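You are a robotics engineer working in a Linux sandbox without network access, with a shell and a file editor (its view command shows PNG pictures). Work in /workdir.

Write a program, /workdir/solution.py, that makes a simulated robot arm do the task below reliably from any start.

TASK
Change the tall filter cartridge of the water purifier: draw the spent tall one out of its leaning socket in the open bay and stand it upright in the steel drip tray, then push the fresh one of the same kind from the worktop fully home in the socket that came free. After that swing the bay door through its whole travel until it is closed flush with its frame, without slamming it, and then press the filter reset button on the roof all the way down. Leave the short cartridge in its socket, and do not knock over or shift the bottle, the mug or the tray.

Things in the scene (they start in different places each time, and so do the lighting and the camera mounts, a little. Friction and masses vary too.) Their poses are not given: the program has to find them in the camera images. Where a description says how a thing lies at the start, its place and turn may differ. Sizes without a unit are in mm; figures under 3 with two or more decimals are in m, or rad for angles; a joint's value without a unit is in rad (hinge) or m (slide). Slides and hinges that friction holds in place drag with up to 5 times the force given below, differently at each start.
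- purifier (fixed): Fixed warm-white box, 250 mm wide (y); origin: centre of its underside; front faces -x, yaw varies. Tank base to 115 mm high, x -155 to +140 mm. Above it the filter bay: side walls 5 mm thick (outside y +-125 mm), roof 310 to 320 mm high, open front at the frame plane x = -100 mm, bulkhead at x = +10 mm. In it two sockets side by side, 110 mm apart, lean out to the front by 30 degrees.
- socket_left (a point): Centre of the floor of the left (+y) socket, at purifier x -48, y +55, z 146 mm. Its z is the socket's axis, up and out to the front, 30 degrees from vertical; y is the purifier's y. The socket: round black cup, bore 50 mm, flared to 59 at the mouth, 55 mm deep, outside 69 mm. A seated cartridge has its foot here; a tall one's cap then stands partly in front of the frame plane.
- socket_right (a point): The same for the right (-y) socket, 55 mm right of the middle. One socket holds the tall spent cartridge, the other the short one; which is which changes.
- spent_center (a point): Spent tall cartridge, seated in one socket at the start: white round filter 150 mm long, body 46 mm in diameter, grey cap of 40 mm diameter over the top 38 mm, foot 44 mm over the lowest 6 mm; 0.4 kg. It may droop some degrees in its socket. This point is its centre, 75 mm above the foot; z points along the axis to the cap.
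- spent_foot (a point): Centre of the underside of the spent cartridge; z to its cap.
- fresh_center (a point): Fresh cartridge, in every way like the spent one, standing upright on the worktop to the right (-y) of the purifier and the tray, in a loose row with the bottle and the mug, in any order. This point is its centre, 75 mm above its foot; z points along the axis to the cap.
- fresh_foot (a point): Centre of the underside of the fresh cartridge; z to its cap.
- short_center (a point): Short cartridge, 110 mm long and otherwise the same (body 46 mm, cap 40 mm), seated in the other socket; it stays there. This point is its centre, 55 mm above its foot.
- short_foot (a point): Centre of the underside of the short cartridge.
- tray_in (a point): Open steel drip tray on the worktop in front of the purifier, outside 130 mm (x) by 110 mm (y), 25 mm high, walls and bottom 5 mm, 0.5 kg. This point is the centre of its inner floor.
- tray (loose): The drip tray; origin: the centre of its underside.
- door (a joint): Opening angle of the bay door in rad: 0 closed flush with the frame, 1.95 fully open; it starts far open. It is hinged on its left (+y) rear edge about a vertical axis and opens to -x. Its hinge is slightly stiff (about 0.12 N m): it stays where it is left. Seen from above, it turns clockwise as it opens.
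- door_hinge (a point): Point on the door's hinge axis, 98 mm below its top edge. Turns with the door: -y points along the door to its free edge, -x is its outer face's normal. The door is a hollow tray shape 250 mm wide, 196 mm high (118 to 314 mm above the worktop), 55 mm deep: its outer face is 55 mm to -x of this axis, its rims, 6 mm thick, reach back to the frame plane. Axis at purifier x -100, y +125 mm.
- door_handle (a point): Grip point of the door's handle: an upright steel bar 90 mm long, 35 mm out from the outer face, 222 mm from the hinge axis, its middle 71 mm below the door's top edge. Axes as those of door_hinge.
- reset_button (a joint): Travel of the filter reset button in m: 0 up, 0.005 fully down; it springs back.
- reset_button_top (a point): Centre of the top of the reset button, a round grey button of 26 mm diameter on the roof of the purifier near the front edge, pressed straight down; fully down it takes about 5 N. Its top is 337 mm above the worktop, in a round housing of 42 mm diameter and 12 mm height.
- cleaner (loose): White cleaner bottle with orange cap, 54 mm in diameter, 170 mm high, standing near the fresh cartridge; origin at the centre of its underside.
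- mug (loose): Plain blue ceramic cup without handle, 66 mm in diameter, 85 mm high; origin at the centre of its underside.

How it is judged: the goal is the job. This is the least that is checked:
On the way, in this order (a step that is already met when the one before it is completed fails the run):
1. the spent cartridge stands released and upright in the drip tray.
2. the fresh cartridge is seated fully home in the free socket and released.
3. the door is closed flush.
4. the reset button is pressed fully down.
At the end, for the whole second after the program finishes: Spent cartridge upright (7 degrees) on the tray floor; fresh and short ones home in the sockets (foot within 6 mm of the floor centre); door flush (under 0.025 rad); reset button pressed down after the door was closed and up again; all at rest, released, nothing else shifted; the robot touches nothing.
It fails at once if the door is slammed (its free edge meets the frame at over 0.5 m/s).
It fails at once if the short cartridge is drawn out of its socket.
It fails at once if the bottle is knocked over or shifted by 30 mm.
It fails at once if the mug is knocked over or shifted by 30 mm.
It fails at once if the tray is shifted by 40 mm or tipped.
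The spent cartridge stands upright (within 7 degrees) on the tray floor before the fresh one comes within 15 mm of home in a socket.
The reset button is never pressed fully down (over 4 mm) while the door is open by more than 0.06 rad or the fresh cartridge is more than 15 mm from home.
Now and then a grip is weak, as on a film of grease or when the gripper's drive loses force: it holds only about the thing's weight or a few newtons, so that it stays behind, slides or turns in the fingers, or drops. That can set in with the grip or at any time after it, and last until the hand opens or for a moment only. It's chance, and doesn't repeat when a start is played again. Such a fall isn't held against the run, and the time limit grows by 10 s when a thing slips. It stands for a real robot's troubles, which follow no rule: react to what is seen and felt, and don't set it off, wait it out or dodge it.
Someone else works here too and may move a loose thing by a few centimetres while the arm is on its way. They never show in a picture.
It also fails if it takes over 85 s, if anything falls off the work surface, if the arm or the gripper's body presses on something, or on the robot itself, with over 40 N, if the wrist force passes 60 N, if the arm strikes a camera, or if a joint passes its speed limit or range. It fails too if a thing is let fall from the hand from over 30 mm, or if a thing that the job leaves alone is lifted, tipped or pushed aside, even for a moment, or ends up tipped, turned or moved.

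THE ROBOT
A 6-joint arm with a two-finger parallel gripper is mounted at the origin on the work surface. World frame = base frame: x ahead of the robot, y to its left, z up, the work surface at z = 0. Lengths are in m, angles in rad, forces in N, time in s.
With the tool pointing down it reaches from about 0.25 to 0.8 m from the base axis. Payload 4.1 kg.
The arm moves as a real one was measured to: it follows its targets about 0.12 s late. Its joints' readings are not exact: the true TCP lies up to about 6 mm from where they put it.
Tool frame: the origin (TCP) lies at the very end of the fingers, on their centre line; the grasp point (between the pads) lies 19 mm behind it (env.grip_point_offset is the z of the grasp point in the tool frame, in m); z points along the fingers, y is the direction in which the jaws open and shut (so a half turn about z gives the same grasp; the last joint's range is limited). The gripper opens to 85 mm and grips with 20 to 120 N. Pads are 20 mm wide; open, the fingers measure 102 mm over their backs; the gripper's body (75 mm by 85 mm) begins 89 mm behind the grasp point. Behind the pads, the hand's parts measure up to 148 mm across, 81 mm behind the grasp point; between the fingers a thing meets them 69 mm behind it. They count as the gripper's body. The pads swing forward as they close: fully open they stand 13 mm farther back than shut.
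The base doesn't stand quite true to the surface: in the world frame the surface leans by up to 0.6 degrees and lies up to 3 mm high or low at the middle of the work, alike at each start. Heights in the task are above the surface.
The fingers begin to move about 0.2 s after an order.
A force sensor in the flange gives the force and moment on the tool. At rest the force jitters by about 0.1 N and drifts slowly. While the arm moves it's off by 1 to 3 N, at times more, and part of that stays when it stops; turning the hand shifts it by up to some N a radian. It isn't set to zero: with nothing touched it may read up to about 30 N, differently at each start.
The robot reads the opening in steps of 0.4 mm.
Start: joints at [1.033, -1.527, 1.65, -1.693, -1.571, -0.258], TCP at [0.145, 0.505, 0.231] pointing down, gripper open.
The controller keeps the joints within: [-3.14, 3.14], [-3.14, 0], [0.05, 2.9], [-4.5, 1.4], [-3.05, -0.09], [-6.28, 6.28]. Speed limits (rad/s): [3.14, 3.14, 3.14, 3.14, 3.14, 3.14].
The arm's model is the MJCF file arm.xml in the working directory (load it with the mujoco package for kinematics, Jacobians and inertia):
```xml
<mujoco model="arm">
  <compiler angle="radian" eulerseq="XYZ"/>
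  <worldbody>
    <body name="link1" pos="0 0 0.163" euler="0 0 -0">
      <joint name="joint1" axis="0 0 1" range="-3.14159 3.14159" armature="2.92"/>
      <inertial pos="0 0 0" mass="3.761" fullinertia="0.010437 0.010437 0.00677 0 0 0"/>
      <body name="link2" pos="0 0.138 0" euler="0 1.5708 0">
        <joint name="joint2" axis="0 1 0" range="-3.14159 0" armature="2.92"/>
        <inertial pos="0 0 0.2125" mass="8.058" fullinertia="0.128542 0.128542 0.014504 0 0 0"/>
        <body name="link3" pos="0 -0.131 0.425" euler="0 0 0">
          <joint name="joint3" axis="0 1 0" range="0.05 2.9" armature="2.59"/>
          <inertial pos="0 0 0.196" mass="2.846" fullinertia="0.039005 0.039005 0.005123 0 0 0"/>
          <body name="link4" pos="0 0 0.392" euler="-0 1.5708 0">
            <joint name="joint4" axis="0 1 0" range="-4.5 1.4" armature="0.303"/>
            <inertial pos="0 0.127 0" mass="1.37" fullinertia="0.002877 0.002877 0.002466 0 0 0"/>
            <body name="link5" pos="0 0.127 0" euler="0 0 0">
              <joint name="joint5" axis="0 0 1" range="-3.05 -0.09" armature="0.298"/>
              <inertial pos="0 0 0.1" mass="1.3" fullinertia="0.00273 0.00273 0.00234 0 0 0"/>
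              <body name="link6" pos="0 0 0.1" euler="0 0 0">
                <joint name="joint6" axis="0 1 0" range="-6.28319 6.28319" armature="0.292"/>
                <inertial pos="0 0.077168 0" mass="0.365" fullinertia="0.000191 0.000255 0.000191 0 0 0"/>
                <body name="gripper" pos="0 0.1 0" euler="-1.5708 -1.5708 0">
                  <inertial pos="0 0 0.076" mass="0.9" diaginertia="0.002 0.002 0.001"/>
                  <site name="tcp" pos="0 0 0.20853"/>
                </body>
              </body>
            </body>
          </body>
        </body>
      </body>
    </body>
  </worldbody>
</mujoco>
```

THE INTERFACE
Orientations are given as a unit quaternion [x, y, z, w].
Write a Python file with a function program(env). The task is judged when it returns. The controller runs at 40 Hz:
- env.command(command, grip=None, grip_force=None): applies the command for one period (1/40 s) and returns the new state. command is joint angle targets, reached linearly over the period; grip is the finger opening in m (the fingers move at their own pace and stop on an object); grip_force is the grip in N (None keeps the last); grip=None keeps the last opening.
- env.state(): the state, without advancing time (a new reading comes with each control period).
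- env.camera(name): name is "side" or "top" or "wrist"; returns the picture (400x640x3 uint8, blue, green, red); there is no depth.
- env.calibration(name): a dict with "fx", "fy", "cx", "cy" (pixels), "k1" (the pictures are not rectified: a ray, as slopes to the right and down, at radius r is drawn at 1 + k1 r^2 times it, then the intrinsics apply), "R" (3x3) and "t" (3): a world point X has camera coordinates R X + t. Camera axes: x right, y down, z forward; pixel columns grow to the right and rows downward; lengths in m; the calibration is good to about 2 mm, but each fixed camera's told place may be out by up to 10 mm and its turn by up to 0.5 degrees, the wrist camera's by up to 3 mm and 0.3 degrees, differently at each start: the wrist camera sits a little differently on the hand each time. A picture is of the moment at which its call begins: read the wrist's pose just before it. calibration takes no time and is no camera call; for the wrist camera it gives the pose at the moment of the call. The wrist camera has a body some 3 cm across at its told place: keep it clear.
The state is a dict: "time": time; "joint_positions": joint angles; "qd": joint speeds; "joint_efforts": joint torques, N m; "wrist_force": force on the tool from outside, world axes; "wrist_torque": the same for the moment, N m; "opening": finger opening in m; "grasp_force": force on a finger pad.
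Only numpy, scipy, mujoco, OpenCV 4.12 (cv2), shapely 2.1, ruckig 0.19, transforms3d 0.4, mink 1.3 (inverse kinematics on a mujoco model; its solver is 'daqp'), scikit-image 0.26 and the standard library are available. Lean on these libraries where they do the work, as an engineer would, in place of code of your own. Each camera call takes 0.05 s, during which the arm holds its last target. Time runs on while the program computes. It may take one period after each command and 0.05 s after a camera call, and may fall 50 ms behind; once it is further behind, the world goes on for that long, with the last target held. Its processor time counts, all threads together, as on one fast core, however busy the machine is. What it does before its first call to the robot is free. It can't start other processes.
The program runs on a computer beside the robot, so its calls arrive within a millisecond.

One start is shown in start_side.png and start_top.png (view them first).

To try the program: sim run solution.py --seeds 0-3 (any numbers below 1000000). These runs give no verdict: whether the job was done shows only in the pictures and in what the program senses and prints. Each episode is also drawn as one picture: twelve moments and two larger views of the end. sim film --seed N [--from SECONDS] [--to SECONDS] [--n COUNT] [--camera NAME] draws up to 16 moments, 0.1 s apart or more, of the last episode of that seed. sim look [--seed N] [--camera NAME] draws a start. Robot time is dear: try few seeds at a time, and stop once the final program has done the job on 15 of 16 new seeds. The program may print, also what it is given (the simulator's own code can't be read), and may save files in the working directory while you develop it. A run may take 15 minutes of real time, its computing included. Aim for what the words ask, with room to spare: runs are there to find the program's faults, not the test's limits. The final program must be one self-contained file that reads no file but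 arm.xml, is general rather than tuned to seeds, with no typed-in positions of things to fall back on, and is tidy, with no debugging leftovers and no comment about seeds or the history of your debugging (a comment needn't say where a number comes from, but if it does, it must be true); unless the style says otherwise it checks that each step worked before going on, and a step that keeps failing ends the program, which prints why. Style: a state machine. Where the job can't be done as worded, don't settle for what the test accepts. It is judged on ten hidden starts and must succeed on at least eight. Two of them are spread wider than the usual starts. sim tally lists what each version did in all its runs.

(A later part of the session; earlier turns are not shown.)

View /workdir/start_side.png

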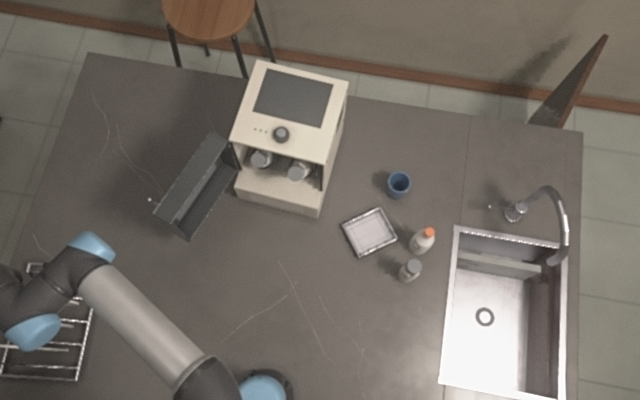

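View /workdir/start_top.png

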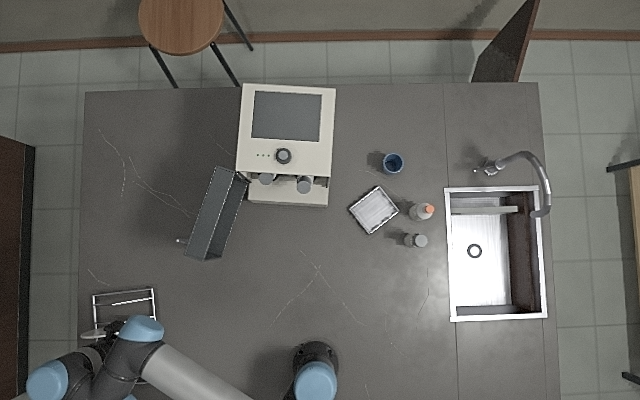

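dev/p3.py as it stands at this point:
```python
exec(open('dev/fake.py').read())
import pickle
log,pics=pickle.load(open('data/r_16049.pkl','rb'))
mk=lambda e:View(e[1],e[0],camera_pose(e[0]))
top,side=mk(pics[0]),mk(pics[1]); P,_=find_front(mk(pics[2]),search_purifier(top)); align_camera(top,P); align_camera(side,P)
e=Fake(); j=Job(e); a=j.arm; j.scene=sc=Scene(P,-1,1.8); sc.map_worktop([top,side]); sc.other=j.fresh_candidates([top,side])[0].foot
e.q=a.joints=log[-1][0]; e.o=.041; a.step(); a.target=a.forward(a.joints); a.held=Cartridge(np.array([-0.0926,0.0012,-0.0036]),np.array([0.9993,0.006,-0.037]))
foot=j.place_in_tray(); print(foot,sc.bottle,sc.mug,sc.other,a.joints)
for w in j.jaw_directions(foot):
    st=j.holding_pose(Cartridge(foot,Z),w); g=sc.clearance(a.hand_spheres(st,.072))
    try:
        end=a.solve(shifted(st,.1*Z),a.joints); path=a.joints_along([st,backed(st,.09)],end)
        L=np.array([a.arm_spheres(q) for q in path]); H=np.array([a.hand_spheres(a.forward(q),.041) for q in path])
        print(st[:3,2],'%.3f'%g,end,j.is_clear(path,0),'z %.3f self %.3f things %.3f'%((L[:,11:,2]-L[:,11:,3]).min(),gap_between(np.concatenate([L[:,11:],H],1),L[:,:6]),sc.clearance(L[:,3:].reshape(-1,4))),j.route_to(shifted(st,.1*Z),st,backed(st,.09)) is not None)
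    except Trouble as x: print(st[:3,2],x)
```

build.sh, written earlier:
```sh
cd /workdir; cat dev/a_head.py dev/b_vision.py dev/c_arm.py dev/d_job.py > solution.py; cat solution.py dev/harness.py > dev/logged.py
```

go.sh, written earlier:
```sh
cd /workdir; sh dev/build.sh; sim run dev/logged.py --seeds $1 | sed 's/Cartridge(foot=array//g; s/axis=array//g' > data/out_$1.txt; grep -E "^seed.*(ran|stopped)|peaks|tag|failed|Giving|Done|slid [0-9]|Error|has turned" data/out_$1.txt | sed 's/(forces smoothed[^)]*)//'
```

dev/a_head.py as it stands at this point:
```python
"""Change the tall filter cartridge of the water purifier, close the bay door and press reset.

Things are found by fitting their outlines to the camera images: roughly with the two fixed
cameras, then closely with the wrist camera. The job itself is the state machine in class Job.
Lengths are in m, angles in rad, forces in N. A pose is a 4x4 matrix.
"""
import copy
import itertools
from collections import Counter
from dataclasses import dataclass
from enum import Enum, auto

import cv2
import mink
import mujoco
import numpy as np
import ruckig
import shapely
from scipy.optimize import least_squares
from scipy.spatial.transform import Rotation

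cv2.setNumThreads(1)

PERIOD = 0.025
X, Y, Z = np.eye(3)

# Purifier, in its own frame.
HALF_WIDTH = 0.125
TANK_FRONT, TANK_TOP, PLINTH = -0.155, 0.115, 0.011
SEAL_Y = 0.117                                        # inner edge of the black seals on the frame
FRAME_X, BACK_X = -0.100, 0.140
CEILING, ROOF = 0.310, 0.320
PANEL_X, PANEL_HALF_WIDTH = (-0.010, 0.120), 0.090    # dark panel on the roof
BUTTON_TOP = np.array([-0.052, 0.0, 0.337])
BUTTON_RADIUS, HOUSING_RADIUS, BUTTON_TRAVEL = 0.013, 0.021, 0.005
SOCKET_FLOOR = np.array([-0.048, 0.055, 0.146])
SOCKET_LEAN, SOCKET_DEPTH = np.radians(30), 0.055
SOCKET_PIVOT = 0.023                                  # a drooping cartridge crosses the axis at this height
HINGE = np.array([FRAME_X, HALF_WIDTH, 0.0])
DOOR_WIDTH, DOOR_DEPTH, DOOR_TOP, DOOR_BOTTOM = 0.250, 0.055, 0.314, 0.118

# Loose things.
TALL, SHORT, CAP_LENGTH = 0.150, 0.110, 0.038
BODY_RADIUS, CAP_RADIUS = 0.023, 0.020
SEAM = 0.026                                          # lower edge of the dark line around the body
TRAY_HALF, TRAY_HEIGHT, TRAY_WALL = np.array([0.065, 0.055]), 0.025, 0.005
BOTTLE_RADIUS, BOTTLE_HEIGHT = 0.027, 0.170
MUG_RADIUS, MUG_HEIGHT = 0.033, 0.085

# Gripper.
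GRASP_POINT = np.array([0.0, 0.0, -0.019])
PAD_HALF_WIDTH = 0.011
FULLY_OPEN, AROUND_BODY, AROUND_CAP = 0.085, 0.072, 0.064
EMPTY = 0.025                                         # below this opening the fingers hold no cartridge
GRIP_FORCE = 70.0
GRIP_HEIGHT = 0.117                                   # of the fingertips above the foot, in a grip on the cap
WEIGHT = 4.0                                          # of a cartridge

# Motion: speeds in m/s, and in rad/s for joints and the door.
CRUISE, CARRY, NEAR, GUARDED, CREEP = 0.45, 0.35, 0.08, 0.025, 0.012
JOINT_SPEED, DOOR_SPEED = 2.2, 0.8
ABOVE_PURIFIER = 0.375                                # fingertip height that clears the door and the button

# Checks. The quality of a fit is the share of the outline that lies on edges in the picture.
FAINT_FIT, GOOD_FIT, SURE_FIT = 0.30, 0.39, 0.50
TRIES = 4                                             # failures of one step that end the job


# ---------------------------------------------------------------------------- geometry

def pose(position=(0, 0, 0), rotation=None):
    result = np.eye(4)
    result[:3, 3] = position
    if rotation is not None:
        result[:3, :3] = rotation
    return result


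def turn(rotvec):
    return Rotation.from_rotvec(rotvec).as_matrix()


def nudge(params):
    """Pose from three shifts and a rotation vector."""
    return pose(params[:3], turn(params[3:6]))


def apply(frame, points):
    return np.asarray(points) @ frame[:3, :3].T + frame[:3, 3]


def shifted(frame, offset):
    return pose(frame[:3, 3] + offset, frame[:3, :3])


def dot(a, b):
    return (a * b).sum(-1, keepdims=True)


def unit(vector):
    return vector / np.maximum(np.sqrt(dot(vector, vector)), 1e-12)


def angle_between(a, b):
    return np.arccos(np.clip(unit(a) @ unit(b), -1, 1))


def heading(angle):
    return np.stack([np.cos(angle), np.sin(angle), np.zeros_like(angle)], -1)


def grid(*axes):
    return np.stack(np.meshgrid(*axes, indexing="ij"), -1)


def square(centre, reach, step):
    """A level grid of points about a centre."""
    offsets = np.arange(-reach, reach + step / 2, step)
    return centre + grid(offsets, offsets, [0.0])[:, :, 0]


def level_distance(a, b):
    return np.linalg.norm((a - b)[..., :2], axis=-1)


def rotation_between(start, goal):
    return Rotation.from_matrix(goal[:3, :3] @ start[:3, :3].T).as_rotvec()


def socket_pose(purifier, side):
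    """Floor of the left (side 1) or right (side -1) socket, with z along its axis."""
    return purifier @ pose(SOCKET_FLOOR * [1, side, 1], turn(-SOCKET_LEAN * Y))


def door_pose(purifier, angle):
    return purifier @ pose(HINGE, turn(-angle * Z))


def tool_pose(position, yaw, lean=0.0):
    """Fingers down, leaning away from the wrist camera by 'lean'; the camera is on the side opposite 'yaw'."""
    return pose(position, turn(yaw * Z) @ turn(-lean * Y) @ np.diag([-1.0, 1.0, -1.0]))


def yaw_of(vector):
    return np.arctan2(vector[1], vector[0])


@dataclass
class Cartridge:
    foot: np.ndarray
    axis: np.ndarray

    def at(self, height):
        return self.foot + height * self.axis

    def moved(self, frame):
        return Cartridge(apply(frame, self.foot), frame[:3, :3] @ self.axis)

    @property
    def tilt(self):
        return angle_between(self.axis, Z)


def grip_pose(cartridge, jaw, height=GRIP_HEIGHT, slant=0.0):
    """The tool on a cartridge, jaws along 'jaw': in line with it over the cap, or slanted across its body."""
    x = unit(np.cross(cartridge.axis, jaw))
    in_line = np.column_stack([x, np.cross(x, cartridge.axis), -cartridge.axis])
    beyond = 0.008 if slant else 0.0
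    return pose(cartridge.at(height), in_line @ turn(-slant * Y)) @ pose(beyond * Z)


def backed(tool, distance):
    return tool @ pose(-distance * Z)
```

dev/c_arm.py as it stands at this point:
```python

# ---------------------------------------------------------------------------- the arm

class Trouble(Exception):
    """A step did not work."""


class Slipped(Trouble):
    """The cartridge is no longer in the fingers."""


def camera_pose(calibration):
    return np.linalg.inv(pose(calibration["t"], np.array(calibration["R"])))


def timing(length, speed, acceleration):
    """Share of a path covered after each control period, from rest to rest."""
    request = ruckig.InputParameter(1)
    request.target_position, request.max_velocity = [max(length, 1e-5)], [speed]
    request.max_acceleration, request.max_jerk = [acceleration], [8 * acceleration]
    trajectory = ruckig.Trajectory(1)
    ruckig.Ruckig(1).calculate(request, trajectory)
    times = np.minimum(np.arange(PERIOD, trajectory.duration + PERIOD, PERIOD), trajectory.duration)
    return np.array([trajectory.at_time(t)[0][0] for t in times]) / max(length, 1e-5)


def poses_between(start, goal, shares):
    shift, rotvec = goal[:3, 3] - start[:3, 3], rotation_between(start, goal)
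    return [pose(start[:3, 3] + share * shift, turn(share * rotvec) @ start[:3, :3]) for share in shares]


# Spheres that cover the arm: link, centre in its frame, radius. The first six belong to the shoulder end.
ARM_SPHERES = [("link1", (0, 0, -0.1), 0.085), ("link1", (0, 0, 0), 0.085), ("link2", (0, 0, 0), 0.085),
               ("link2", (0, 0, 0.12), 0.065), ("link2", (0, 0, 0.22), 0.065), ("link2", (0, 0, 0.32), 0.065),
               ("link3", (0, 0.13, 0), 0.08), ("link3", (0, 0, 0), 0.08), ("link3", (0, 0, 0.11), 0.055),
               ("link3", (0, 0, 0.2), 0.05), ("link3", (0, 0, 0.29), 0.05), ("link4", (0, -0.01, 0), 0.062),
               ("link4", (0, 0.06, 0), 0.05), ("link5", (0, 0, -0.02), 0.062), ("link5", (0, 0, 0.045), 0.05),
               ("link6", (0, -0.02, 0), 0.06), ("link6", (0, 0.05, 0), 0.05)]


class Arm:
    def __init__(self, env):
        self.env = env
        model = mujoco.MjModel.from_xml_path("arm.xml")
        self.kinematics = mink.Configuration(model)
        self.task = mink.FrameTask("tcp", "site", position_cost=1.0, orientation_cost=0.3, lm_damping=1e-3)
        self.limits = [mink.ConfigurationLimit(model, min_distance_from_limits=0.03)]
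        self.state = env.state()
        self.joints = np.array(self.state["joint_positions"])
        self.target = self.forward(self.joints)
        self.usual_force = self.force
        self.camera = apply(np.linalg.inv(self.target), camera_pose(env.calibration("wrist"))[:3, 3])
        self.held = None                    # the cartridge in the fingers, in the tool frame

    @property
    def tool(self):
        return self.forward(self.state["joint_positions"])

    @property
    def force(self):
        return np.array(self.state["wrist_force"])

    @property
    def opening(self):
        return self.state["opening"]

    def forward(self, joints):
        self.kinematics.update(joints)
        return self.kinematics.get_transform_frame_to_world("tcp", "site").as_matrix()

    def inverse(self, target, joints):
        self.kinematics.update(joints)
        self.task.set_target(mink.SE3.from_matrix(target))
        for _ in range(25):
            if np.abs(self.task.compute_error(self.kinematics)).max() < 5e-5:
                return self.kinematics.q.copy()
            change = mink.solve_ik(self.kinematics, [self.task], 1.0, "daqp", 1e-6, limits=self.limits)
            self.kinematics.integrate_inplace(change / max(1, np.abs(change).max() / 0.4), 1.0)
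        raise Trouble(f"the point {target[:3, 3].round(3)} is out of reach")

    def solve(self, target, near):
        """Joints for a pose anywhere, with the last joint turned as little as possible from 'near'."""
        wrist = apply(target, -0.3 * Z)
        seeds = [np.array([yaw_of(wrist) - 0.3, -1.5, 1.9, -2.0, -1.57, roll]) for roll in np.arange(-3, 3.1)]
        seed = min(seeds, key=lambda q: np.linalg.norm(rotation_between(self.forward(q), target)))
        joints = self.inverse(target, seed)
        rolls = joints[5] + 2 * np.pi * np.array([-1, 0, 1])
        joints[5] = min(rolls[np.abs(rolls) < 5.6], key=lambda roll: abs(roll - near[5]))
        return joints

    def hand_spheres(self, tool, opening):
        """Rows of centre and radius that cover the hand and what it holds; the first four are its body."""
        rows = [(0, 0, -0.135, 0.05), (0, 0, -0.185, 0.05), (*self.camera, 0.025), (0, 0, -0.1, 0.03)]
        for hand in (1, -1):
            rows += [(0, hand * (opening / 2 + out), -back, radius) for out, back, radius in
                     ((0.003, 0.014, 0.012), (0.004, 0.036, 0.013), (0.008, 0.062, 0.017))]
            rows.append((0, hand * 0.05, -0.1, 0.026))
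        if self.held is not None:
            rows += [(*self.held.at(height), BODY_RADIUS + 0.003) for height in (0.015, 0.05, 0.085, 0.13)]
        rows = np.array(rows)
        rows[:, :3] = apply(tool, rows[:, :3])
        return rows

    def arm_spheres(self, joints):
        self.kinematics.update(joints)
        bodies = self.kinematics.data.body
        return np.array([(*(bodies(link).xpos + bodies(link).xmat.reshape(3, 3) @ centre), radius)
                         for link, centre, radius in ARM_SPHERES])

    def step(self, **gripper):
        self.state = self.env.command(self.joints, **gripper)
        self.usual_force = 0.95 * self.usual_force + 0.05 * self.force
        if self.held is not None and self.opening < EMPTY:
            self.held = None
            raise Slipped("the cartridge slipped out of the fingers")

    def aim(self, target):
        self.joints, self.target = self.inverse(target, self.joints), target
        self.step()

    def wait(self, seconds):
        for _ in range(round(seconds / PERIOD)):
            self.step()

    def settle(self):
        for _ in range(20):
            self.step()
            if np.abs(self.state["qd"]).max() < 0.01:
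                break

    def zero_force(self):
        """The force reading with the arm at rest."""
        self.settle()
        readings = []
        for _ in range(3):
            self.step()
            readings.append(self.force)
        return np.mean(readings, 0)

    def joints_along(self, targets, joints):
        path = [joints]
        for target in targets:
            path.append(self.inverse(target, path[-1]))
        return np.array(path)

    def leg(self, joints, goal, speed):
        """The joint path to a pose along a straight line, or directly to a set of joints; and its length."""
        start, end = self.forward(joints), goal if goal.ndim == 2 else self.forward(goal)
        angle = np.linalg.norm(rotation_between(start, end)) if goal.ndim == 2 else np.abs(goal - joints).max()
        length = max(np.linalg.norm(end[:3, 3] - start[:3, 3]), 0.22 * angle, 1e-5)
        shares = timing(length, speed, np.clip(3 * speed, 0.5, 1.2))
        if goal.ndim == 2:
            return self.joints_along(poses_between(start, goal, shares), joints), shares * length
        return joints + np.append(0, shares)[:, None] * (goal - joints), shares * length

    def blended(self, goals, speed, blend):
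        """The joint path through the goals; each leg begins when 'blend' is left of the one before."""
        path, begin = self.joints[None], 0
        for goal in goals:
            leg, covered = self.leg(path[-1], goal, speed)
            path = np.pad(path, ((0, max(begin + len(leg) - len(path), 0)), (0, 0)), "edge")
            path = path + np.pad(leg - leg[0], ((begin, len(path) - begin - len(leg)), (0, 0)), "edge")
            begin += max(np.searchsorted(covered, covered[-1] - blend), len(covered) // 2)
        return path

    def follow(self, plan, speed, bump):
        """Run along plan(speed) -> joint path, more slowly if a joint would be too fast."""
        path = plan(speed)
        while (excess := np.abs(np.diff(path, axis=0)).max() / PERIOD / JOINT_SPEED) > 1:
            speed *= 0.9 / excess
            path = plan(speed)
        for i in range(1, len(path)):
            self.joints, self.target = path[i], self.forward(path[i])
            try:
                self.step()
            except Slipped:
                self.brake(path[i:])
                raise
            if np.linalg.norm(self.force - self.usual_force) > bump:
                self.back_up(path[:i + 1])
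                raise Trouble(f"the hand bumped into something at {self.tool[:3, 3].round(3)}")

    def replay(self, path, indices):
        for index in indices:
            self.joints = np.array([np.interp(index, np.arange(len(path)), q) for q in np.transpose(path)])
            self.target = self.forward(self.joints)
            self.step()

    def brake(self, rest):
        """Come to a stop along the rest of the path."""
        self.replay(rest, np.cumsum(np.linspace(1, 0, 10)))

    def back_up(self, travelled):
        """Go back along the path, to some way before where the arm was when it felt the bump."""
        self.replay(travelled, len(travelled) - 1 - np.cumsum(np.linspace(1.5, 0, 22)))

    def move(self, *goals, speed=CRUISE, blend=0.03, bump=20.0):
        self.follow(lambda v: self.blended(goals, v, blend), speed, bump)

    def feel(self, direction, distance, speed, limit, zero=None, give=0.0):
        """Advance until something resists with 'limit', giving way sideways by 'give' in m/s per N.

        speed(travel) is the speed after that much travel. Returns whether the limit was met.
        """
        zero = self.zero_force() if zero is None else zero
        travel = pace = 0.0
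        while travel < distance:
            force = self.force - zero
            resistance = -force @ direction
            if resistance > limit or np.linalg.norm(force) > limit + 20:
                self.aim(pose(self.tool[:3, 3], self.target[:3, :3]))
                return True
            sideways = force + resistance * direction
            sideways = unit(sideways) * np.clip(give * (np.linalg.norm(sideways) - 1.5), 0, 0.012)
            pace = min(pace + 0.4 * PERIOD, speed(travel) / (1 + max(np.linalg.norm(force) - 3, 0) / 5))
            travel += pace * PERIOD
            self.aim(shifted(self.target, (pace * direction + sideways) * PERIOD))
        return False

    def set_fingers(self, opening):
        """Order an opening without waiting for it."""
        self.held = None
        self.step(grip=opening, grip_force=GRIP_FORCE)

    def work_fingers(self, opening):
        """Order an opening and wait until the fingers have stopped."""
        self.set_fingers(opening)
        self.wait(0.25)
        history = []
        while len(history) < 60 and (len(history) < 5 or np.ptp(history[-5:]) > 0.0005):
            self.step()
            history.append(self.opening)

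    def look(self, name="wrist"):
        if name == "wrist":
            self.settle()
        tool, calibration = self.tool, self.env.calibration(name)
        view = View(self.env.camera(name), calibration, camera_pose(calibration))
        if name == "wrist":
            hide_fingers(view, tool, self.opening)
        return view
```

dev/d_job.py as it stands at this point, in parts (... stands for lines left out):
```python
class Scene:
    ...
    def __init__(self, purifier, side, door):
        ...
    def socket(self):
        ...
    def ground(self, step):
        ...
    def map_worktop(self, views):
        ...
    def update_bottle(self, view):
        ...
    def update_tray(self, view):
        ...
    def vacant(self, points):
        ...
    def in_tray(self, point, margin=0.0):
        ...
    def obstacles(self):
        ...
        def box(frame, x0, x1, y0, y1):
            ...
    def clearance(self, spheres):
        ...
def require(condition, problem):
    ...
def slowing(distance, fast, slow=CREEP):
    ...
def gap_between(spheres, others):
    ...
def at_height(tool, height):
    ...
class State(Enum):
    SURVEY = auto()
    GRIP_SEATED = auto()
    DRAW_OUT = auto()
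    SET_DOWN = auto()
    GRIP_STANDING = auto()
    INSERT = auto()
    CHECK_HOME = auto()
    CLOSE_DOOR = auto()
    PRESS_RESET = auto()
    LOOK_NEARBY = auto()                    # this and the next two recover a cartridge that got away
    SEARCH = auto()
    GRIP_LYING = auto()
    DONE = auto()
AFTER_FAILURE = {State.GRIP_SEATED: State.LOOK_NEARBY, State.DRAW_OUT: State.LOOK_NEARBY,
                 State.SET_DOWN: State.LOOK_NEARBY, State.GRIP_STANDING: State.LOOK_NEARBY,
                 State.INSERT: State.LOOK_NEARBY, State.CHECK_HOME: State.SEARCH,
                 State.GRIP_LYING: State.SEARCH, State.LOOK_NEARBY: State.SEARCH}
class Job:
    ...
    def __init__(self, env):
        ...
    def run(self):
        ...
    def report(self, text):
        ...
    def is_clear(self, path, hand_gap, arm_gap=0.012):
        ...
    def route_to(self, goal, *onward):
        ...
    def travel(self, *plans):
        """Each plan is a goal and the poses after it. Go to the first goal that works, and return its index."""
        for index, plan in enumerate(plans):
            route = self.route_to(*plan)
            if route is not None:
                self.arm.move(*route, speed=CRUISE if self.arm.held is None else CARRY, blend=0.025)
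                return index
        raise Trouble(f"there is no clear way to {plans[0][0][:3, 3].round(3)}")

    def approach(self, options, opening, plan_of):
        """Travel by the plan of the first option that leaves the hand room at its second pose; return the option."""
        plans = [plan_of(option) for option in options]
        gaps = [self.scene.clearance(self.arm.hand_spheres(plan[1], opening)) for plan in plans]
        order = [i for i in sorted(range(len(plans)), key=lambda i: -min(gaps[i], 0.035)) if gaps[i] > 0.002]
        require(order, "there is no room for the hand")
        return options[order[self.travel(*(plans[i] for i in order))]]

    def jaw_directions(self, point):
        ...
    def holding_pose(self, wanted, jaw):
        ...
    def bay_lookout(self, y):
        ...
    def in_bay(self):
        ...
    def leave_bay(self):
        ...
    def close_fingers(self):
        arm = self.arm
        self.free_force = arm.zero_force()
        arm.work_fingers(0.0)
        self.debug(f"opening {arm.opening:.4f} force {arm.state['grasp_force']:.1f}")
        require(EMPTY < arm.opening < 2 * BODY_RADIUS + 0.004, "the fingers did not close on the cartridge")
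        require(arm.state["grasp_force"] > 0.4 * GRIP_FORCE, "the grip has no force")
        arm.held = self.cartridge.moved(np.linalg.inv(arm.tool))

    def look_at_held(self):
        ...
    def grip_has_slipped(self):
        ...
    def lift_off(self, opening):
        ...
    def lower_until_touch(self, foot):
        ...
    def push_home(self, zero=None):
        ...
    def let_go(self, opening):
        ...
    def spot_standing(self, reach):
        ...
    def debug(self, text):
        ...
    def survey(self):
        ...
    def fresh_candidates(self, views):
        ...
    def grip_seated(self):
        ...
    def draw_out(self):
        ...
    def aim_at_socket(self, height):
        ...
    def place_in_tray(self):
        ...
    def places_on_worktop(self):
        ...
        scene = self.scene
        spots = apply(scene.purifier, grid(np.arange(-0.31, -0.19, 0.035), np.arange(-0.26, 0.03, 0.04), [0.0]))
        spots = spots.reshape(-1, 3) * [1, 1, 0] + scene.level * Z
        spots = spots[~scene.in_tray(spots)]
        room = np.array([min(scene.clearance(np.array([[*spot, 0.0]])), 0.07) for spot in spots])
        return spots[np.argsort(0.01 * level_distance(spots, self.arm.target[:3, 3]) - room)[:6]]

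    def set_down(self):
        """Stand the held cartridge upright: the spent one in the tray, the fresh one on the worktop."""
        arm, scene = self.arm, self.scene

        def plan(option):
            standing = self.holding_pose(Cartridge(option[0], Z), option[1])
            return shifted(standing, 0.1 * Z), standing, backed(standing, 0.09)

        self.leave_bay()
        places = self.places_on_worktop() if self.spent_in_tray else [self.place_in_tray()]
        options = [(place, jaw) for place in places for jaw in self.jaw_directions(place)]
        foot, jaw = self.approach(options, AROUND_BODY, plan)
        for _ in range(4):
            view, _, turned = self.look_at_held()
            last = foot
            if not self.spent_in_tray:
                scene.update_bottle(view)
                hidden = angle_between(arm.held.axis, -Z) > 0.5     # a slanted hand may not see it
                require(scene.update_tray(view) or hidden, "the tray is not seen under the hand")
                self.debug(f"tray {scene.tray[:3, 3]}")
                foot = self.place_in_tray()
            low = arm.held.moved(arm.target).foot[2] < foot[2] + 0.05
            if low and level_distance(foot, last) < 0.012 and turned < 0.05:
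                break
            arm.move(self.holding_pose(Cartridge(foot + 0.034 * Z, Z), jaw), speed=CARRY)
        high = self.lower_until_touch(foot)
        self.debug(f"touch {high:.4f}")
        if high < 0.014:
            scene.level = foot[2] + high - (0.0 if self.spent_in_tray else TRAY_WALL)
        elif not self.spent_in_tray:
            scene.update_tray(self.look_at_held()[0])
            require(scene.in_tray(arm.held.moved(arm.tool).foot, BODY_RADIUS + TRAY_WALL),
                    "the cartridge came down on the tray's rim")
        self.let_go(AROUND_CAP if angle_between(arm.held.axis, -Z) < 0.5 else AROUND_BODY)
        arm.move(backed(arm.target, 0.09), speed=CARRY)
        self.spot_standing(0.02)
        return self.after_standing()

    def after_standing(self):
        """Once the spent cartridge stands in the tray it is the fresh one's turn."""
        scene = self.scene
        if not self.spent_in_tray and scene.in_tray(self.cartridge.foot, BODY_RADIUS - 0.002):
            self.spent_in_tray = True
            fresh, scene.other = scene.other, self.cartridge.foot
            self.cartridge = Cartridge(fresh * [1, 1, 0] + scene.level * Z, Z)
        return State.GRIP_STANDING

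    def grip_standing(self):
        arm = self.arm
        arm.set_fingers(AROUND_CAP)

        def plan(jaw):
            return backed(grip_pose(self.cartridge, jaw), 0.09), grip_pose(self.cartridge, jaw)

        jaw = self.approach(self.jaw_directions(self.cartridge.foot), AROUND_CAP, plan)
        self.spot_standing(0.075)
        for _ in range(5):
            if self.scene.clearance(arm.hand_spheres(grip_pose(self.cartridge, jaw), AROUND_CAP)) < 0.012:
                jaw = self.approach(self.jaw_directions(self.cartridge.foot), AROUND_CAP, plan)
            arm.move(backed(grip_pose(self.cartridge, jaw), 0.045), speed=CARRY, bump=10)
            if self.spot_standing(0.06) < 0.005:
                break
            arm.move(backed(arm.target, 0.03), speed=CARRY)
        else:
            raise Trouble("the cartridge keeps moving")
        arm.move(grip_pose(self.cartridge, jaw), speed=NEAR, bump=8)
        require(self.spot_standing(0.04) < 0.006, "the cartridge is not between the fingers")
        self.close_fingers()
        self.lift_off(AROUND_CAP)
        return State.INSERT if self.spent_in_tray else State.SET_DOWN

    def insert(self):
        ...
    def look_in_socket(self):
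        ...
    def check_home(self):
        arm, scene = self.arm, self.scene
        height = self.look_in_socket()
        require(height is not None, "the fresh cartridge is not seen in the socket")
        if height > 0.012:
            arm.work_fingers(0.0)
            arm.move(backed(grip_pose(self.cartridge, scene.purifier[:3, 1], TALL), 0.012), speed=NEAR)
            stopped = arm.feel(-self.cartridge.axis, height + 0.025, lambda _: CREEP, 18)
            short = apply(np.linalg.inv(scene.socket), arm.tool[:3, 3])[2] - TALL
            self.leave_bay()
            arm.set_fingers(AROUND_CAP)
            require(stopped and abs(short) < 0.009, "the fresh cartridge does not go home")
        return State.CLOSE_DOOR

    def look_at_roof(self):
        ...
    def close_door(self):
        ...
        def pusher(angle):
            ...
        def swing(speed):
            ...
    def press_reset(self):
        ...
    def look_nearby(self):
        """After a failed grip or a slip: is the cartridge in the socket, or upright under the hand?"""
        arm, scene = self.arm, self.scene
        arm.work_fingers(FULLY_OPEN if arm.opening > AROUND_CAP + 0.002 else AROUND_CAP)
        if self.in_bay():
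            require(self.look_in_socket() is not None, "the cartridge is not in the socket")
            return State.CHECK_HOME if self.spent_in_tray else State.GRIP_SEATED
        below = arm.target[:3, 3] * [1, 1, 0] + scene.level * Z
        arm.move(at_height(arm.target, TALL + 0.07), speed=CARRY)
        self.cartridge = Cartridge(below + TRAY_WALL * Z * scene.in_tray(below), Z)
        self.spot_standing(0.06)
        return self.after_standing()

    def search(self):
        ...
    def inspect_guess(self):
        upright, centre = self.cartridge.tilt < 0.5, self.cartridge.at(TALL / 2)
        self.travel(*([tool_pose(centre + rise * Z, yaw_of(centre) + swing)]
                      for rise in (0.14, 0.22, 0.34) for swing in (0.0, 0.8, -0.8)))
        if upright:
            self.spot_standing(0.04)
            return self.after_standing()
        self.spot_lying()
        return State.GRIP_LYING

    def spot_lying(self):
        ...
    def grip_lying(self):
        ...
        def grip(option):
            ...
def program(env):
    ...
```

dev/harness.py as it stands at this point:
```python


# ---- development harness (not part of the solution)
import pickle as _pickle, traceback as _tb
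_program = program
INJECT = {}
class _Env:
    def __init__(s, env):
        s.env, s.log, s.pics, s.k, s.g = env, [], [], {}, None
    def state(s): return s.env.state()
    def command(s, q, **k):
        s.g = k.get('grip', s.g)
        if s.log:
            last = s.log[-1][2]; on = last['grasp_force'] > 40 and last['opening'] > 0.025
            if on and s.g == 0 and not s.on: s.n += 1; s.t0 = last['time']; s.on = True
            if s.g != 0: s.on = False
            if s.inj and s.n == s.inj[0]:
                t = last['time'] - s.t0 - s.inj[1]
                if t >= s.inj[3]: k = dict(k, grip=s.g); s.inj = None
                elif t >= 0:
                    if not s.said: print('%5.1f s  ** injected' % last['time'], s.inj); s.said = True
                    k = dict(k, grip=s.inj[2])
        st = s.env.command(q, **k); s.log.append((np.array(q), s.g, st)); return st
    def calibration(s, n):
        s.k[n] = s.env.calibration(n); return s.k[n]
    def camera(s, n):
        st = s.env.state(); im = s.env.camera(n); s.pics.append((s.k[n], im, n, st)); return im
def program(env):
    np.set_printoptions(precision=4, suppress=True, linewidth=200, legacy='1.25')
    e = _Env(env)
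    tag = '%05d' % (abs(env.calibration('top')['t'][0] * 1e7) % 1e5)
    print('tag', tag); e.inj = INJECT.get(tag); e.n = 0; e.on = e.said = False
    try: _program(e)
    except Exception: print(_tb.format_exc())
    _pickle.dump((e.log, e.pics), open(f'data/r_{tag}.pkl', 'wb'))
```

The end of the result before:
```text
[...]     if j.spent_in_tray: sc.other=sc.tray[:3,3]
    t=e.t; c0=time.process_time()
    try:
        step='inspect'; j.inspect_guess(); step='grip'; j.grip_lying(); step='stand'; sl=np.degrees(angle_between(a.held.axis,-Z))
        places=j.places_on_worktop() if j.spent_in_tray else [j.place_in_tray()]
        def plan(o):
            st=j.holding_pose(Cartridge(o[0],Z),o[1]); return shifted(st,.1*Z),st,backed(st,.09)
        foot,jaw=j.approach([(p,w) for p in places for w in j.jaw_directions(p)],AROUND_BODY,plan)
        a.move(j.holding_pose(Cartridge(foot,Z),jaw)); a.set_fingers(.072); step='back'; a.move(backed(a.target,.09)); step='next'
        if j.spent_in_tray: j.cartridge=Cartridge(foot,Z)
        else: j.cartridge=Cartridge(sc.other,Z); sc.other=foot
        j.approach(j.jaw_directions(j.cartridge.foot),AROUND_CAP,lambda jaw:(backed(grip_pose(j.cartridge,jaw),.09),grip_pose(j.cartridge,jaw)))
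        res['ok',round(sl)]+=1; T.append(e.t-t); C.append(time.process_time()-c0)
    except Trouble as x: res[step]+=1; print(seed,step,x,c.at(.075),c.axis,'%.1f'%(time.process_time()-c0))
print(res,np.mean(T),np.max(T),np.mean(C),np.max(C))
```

```bash
cd /workdir && sed -n 285,385p dev/d_job.py; cat dev/fake.py dev/ed.py
```

```bash
cd /workdir && sh dev/build.sh && cat >> dev/p3.py <<'E'
print('camera',a.camera)
for w in j.jaw_directions(foot)[:24:2]:
    st=j.holding_pose(Cartridge(foot,Z),w)
    try:
        end=a.solve(shifted(st,.1*Z),a.joints); path=a.joints_along([st,backed(st,.09)],end)
        L=np.array([a.arm_spheres(q) for q in path]); H=np.array([a.hand_spheres(a.forward(q),.041) for q in path])
        D=np.linalg.norm(H[:,:,None,:3]-L[:,None,8:12,:3],axis=-1)-H[:,:,None,3]-L[:,None,8:12,3]
        print(st[:3,2],end,'hand-fore %.3f'%D.min(),np.unravel_index(D.argmin(),D.shape),'hand things %.3f'%sc.clearance(H.reshape(-1,4)),'low %.3f'%(H[:,:4,2]-H[:,:4,3]).min())
    except Trouble as x: print(x)
E
python dev/p3.py | tail -14
```

```text
        gap = arm.held.moved(arm.target).foot[2] - foot[2]
        touched = arm.feel(-Z, gap + 0.02, slowing(gap - 0.010, GUARDED), WEIGHT + 1)
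        require(touched, "the cartridge did not touch down")
        return arm.held.moved(arm.tool).foot[2] - foot[2]

    def push_home(self, zero=None):
        """Push the held cartridge down the socket; returns how far short of the floor it stopped."""
        arm, to_socket = self.arm, np.linalg.inv(self.scene.socket)
        gap = arm.held.moved(to_socket @ arm.target).foot[2]
        stopped = arm.feel(-self.scene.socket[:3, 2], gap + 0.012, slowing(gap - 0.008, GUARDED), 14, zero, give=0.001)
        short = arm.held.moved(to_socket @ arm.tool).foot[2]
        self.debug(f"stopped {stopped} short {short:.4f}")
        return short

    def let_go(self, opening):
        self.cartridge = self.arm.held.moved(self.arm.tool)
        self.arm.work_fingers(opening)

    def spot_standing(self, reach):
        """Find the upright cartridge again with the wrist camera; returns how far it is from where it was."""
        view, last = self.arm.look(), self.cartridge
        self.scene.update_bottle(view)
        found, quality = find_standing(view, self.scene.vacant(square(last.foot, reach, 0.002).reshape(-1, 3)))
        self.debug(f"standing {found.foot} q {quality:.2f}")
        require(quality > GOOD_FIT, "no upright cartridge is seen there")
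        self.cartridge = Cartridge(found.foot, Z)
        if not self.spent_in_tray and self.scene.in_tray(found.foot, -0.02):
            view.hide(cartridge_outline(found.foot, Z, view.eye)[:, :3])
            self.scene.update_tray(view)
        return level_distance(found.foot, last.foot)

    def debug(self, text):
        self.report("      " + text)

    # ------------------------------------------------------------------------ states

    def survey(self):
        arm = self.arm
        if not self.fixed_views:
            self.fixed_views = [arm.look("top"), arm.look("side")]
        top = self.fixed_views[0]
        rough, quality = fit_pose([top], ROOF_OUTLINE, search_purifier(top), [0.01, 0.01] + [0.001] * 3 + [0.05])
        require(quality > GOOD_FIT, "the purifier was not found")
        self.scene = Scene(rough, 0, None)
        lookout = self.bay_lookout(0.0)
        arm.set_fingers(0.0)
        arm.move(at_height(arm.target, ABOVE_PURIFIER), at_height(lookout, ABOVE_PURIFIER), lookout)
        self.front_view = arm.look()
        purifier, quality = find_front(self.front_view, rough)
        require(quality > GOOD_FIT, "the purifier's front was not recognised")
        side, lead = find_tall_side(self.front_view, purifier)
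        require(lead > 0.2, "it is not clear which cartridge is the tall one")
        for view in self.fixed_views:
            align_camera(view, purifier)
        door, door_quality = find_door(self.fixed_views, purifier, np.arange(1.0, 2.0, 0.01))
        require(door_quality > GOOD_FIT, "the door was not found")
        self.scene = Scene(purifier, side, door)
        self.scene.map_worktop(self.fixed_views)
        self.scene.other = self.fresh_candidates(self.fixed_views)[0].foot
        self.cartridge, _ = find_seated([self.front_view], self.scene.socket)
        self.debug(f"purifier {purifier[:3, 3]} q {quality:.2f} side {side} {lead:.2f} door {door:.2f} {door_quality:.2f} tray {self.scene.tray[:2, 3]} fresh {self.scene.other}")
        return State.GRIP_SEATED

    def fresh_candidates(self, views):
        """Upright cartridges to the right of the purifier, outside the tray, the likeliest first."""
        ground, local = self.scene.ground(0.004)
        feet = ground[(local[..., 1] < -HALF_WIDTH - 0.025) & ~self.scene.in_tray(ground, -0.015)]
        return [cartridge for cartridge, _ in best_cartridges(views, self.scene.vacant(feet), Z, 3)]

    def grip_seated(self):
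        arm, scene = self.arm, self.scene
        jaw = scene.purifier[:3, 1]
        arm.set_fingers(AROUND_CAP)
        arm.move(backed(grip_pose(self.cartridge, jaw), 0.065))
        view = arm.look()
        scene.purifier, _ = fit_pose([view, self.front_view], FRONT_OUTLINE, scene.purifier, FRONT_SPREAD)
        self.cartridge, quality = find_seated([view], scene.socket)
        self.debug(f"seated {self.cartridge.moved(np.linalg.inv(scene.socket))} q {quality:.2f}")
        require(quality > FAINT_FIT, "the cartridge is not seen in its socket")
        grip = grip_pose(self.cartridge, jaw)
        arm.move(backed(grip, 0.045), grip, speed=NEAR, blend=0.005, bump=10)
        self.close_fingers()
        return State.DRAW_OUT

    def draw_out(self):
        arm, scene = self.arm, self.scene
        held = arm.held.moved(arm.target)
        distance = SOCKET_DEPTH + 0.022 - held.moved(np.linalg.inv(scene.socket)).foot[2]
        zero = self.free_force - WEIGHT * Z
        stuck = arm.feel(held.axis, distance, slowing(distance, 0.06, 0.02), 30, zero, give=0.001)
        require(not stuck, "the cartridge sticks in its socket")
        if self.grip_has_slipped():
            foot = arm.held.moved(np.linalg.inv(scene.socket) @ arm.target).foot
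            if foot[2] > SOCKET_DEPTH:
                self.aim_at_socket(max(foot[2], SOCKET_DEPTH + 0.01))
            if self.push_home(zero) < 0.02:
                self.let_go(AROUND_CAP)
                raise Slipped("the grip was weak, so the cartridge was put back")
        return State.SET_DOWN

    def aim_at_socket(self, height):
# kinematic stand-in for the robot, for testing the planner only
import sys,time,collections
exec(open('solution.py').read())
np.set_printoptions(precision=3,suppress=True,linewidth=170)
class Fake:
    def __init__(s): s.q=np.array([1.033,-1.527,1.65,-1.693,-1.571,-.258]); s.t=0; s.o=.064; s.k=mink.Configuration(mujoco.MjModel.from_xml_path('arm.xml'))
    def state(s): return dict(time=s.t,joint_positions=s.q,qd=np.zeros(6),wrist_force=np.zeros(3),opening=s.o,grasp_force=70)
    def command(s,q,grip=None,**k):
        s.q=np.array(q); s.t+=.025
        if grip is not None: s.o=grip
        return s.state()
    def calibration(s,n):
        s.k.update(s.q); T=np.linalg.inv(s.k.get_transform_frame_to_world('tcp','site').as_matrix()@pose((.08,.009,-.19))); return dict(R=T[:3,:3],t=T[:3,3])
def scene(rng):
    e=Fake(); j=Job(e); wide=1.6 if rng.random()<.4 else 1
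    P=pose((.70+wide*rng.uniform(-.025,.025),.08+wide*rng.uniform(-.045,.045),0),turn(wide*rng.uniform(-.13,.17)*Z))
    j.scene=sc=Scene(P,rng.choice([-1,1]),rng.uniform(1.55,1.9))
    while True:
        sc.tray=pose((rng.uniform(.36,.53),rng.uniform(-.3,-.1),0),turn(rng.uniform(0,3)*Z))
        p=np.array([[rng.uniform(.32,.68),rng.uniform(-.43,-.19),0] for _ in range(3)]); l=apply(np.linalg.inv(P),[*p,sc.tray[:3,3]])
        if min(level_distance(p,np.roll(p,1,0)))>.08 and min(level_distance(p,sc.tray[:3,3]))>.105 and max(l[:3,1])<-.25 and (l[3,0]<-.24 or l[3,1]<-.22): break
    sc.bottle,sc.mug,sc.other=p
    j.arm.move(j.parked); return e,j,sc
class F:
    def __init__(f,p): f.p='/workdir/dev/'+p; f.s=open(f.p).read()
    def rep(f,a,b):
        assert a in f.s,a
        f.s=f.s.replace(a,b); return f
    def between(f,a,b,new):
        i=f.s.index(a); j=f.s.index(b,i); f.s=f.s[:i]+new+f.s[j:]; return f
    def __enter__(f): return f
    def __exit__(f,e,*a):
        if e is None: open(f.p,'w').write(f.s)
```

```text
[ 0.753 -0.657 -0.037] the point [ 0.449 -0.22   0.196] is out of reach
camera [ 0.08   0.009 -0.19 ]
the point [ 0.516 -0.255  0.099] is out of reach
the point [ 0.524 -0.234  0.099] is out of reach
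the point [ 0.525 -0.213  0.099] is out of reach
[-0.945 -0.324 -0.037] [-0.347 -0.629  0.903 -0.321 -2.247 -3.177] hand-fore -0.000 (np.int64(2), np.int64(2), np.int64(2)) hand things -0.018 low 0.051
[-0.829 -0.557 -0.037] [-0.266 -0.746  1.123 -0.433 -2.428 -3.19 ] hand-fore 0.000 (np.int64(0), np.int64(2), np.int64(2)) hand things -0.007 low 0.051
[-0.657 -0.753 -0.037] [-0.196 -0.873  1.355 -0.556 -2.619 -3.212] hand-fore -0.013 (np.int64(1), np.int64(2), np.int64(3)) hand things -0.049 low 0.051
[-0.44  -0.897 -0.037] [-0.142 -1.013  1.6   -0.706 -2.826 -3.261] hand-fore -0.039 (np.int64(0), np.int64(2), np.int64(3)) hand things -0.050 low 0.051
the point [ 0.443 -0.224  0.196] is out of reach
the point [ 0.439 -0.134  0.099] is out of reach
the point [ 0.446 -0.223  0.196] is out of reach
the point [ 0.448 -0.221  0.196] is out of reach
the point [ 0.449 -0.22   0.196] is out of reach
```

```bash
cd /workdir && cat > /tmp/e.py <<'E'
exec(open('dev/ed.py').read())
with F('a_head.py') as f:
    f.rep('''EMPTY = 0.025                                         # below this opening the fingers hold no cartridge
''','''PINCH, EMPTY = 0.026, 0.030                           # opening ordered for a grip; below EMPTY nothing is held
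''')
with F('c_arm.py') as f:
    f.rep('''def camera_pose(''','''class Blocked(Trouble):
    """No move was made, because none would keep clear of things."""


def camera_pose(''')
    f.rep('the first four are its body','the first four are body and camera')
with F('d_job.py') as f:
    f.rep('''raise Trouble(f"there is no clear way''','''raise Blocked(f"there is no clear way''')
    f.rep('''        require(order, "there is no room for the hand")
''','''        if not order:
            raise Blocked("there is no room for the hand")
''')
    f.rep('''        arm.work_fingers(0.0)
        self.debug(f"opening''','''        arm.work_fingers(PINCH)
        self.debug(f"opening''')
    f.between('    def set_down(self):','    def after_standing','''    def carry_over(self, places):
        """Bring the held cartridge upright over one of these places; returns that one and the jaws' direction."""
        def plan(option):
            standing = self.holding_pose(Cartridge(option[0], Z), option[1])
            return shifted(standing, 0.1 * Z), standing, backed(standing, 0.09)

        options = [(place, jaw) for place in places for jaw in self.jaw_directions(place)]
        return self.approach(options, AROUND_BODY, plan)

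    def set_down(self):
        """Stand the held cartridge upright: the spent one in the tray, or else on the worktop for a new grip."""
        arm, scene = self.arm, self.scene
        self.leave_bay()
        foot = None
        if not self.spent_in_tray:
            with suppress(Blocked):
                foot, jaw = self.carry_over([self.place_in_tray()])
        into_tray = foot is not None
        if not into_tray:
            foot, jaw = self.carry_over(self.places_on_worktop())
        for _ in range(4):
            view, _, turned = self.look_at_held()
            last = foot
            if into_tray:
                scene.update_bottle(view)
                hidden = angle_between(arm.held.axis, -Z) > 0.5     # a slanted hand may not see it
                require(scene.update_tray(view) or hidden, "the tray is not seen under the hand")
                self.debug(f"tray {scene.tray[:3, 3]}")
                foot = self.place_in_tray()
            low = arm.held.moved(arm.target).foot[2] < foot[2] + 0.05
            if low and level_distance(foot, last) < 0.012 and turned < 0.05:
                break
            arm.move(self.holding_pose(Cartridge(foot + 0.027 * Z, Z), jaw), speed=CARRY)
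        high = self.lower_until_touch(foot)
        self.debug(f"touch {high:.4f}")
        if high < 0.014:
            scene.level = foot[2] + high - (TRAY_WALL if into_tray else 0.0)
        elif into_tray:
            scene.update_tray(self.look_at_held()[0])
            require(scene.in_tray(arm.held.moved(arm.tool).foot, BODY_RADIUS + TRAY_WALL),
                    "the cartridge came down on the tray's rim")
        self.let_go(AROUND_CAP if angle_between(arm.held.axis, -Z) < 0.5 else AROUND_BODY)
        arm.move(backed(arm.target, 0.09), speed=CARRY)
        self.confirm_standing(0.02)
        return self.after_standing()

''')
    f.between('    def spot_standing','    def debug','''    def spot_standing(self, reach):
        """Find the upright cartridge again with the wrist camera; returns how far off it was, and the fit's quality."""
        view, last = self.arm.look(), self.cartridge
        self.scene.update_bottle(view)
        found, quality = find_standing(view, self.scene.vacant(square(last.foot, reach, 0.002).reshape(-1, 3)))
        self.debug(f"standing {found.foot} q {quality:.2f}")
        require(quality > GOOD_FIT, "no upright cartridge is seen there")
        self.cartridge = Cartridge(found.foot, Z)
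        if not self.spent_in_tray and self.scene.in_tray(found.foot, -0.02):
            view.hide(cartridge_outline(found.foot, Z, view.eye)[:, :3])
            self.scene.update_tray(view)
        return level_distance(found.foot, last.foot), quality

    def confirm_standing(self, reach):
        """See that the cartridge stands there; in doubt, a second look from higher up has to agree."""
        if self.spot_standing(reach)[1] < SURE_FIT:
            self.arm.move(shifted(self.arm.target, 0.04 * Z), speed=CARRY)
            require(self.spot_standing(reach)[0] < 0.005, "no upright cartridge is seen there")

''')
    f.rep('if self.spot_standing(0.06) < 0.005','if self.spot_standing(0.06)[0] < 0.005')
    f.rep('require(self.spot_standing(0.04) < 0.006','require(self.spot_standing(0.04)[0] < 0.006')
    f.rep('''        self.spot_standing(0.06)
        return self.after_standing()''','''        self.confirm_standing(0.06)
        return self.after_standing()''')
    f.rep('''            self.spot_standing(0.04)
            return self.after_standing()''','''            self.confirm_standing(0.04)
            return self.after_standing()''')
    f.rep('''        arm.work_fingers(FULLY_OPEN if arm.opening''','''        if arm.opening < EMPTY:
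            arm.move(backed(arm.target, 0.02), speed=NEAR)
        arm.work_fingers(FULLY_OPEN if arm.opening''')
with F('a_head.py') as f:
    f.rep('import itertools\n','')
    f.rep('from dataclasses','from contextlib import suppress\nfrom dataclasses')
with F('harness.py') as f:
    f.rep("last['opening'] > 0.025","last['opening'] > 0.030").rep("s.g == 0 and","s.g == PINCH and").rep("s.g != 0:","s.g != PINCH:")
E
python /tmp/e.py; grep -n itertools dev/[a-d]_*.py | grep -v v0; sh dev/go.sh 105; cat data/out_105.txt; grep -n "inject" data/*.txt | head
```

```text
seed 105: ran (54.5 s, 3.2 s of it while the program computed)
  peaks : {'wrist_N': 14.71, 'joint_speed': 0.63}; upsets: ['fresh was moved 29 mm at 18.4 s']
    tag 16049
     28.8 s  INSERT failed: the cartridge stopped 43 mm short of home
     53.2 s  Done: cartridge changed, door closed, reset pressed.
seed 105: ran (54.5 s, 3.2 s of it while the program computed)
  peaks (forces smoothed over 0.04 s; joint_speed as a share of its limit): {'wrist_N': 14.71, 'joint_speed': 0.63}; upsets: ['fresh was moved 29 mm at 18.4 s']
  printed:
    tag 16049
      0.0 s  SURVEY
      3.6 s        purifier [ 0.7069  0.1137 -0.0017] q 0.83 side -1 0.71 door 1.84 0.97 tray [ 0.4427 -0.2167] fresh [ 0.3549 -0.4183 -0.0017]
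      3.6 s  GRIP_SEATED
      5.3 s        seated ([0.0013, 0.    , 0.001 ]), ([-0.0594, -0.0022,  0.9982])) q 0.53
      7.2 s        opening 0.0360 force 70.4
      7.2 s  DRAW_OUT
      8.9 s        held ([0.0018, 0.001 , 0.1174]), ([-0.0058,  0.0011, -1.    ])) q 0.57 slide -0.0002
      8.9 s  SET_DOWN
     11.9 s        held ([0.0011, 0.0011, 0.1175]), ([-0.0002,  0.0047, -1.    ])) q 0.68 slide 0.0002
     11.9 s        tray [ 0.4434 -0.2184 -0.0017]
     13.3 s        held ([0.001 , 0.0012, 0.1173]), ([ 0.0008,  0.006 , -1.    ])) q 0.60 slide -0.0002
     13.3 s        tray [ 0.4421 -0.2189 -0.0017]
     15.1 s        touch 0.0049
     16.6 s        standing [ 0.4433 -0.2185  0.0081] q 0.57
     16.6 s  GRIP_STANDING
     18.0 s        standing [ 0.3535 -0.422   0.0031] q 0.60
     18.9 s        standing [ 0.3757 -0.403   0.0034] q 0.64
     20.2 s        standing [ 0.3758 -0.4033  0.0033] q 0.65
     21.3 s        standing [ 0.3759 -0.4034  0.0029] q 0.66
     21.9 s        opening 0.0360 force 70.6
     22.6 s        held ([0.0006, 0.0028, 0.1183]), ([-0.0034, -0.0057, -1.    ])) q 0.58 slide 0.0002
     22.6 s  INSERT
     26.2 s        held ([0.0008, 0.0041, 0.1186]), ([-0.0032, -0.0071, -1.    ])) q 0.56 slide 0.0004
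     28.8 s        stopped True short 0.0432
     28.8 s  INSERT failed: the cartridge stopped 43 mm short of home
     28.8 s  INSERT
     31.1 s        held ([0.0068, 0.0031, 0.1188]), ([-0.0487, -0.0002, -0.9988])) q 0.66 slide 0.0003
     35.8 s        stopped True short 0.0005
     36.3 s  CHECK_HOME
     38.0 s        socket ([0.0023, 0.0002, 0.0025]), ([-0.1113, -0.0104,  0.9937])) q 0.73
     38.0 s  CLOSE_DOOR
     40.8 s        door 1.838 1.791 q 0.28
     47.9 s        stopped True felt -0.011
     48.9 s        ajar -0.000
     48.9 s  PRESS_RESET
     49.0 s        button [-0.0558 -0.0015  0.337 ] q 0.67
     53.2 s        touch 0.0014 stroke 0.0046
     53.2 s  Done: cartridge changed, door closed, reset pressed.
seed 105 drawn, picture: /workdir/pics/film_61_105.png
1 run
data/o.txt:26:     24.7 s  ** injected (2, 3.85, 0.05, 0.6)
data/o.txt:75:      9.3 s  ** injected (1, 2.0, 0.0397, 0.5)
data/o.txt:128:     13.2 s  ** injected (1, 6.0, 0.05, 0.6)
data/o.txt:180:     23.3 s  ** injected (2, 2.6, 0.0397, 0.14)
```

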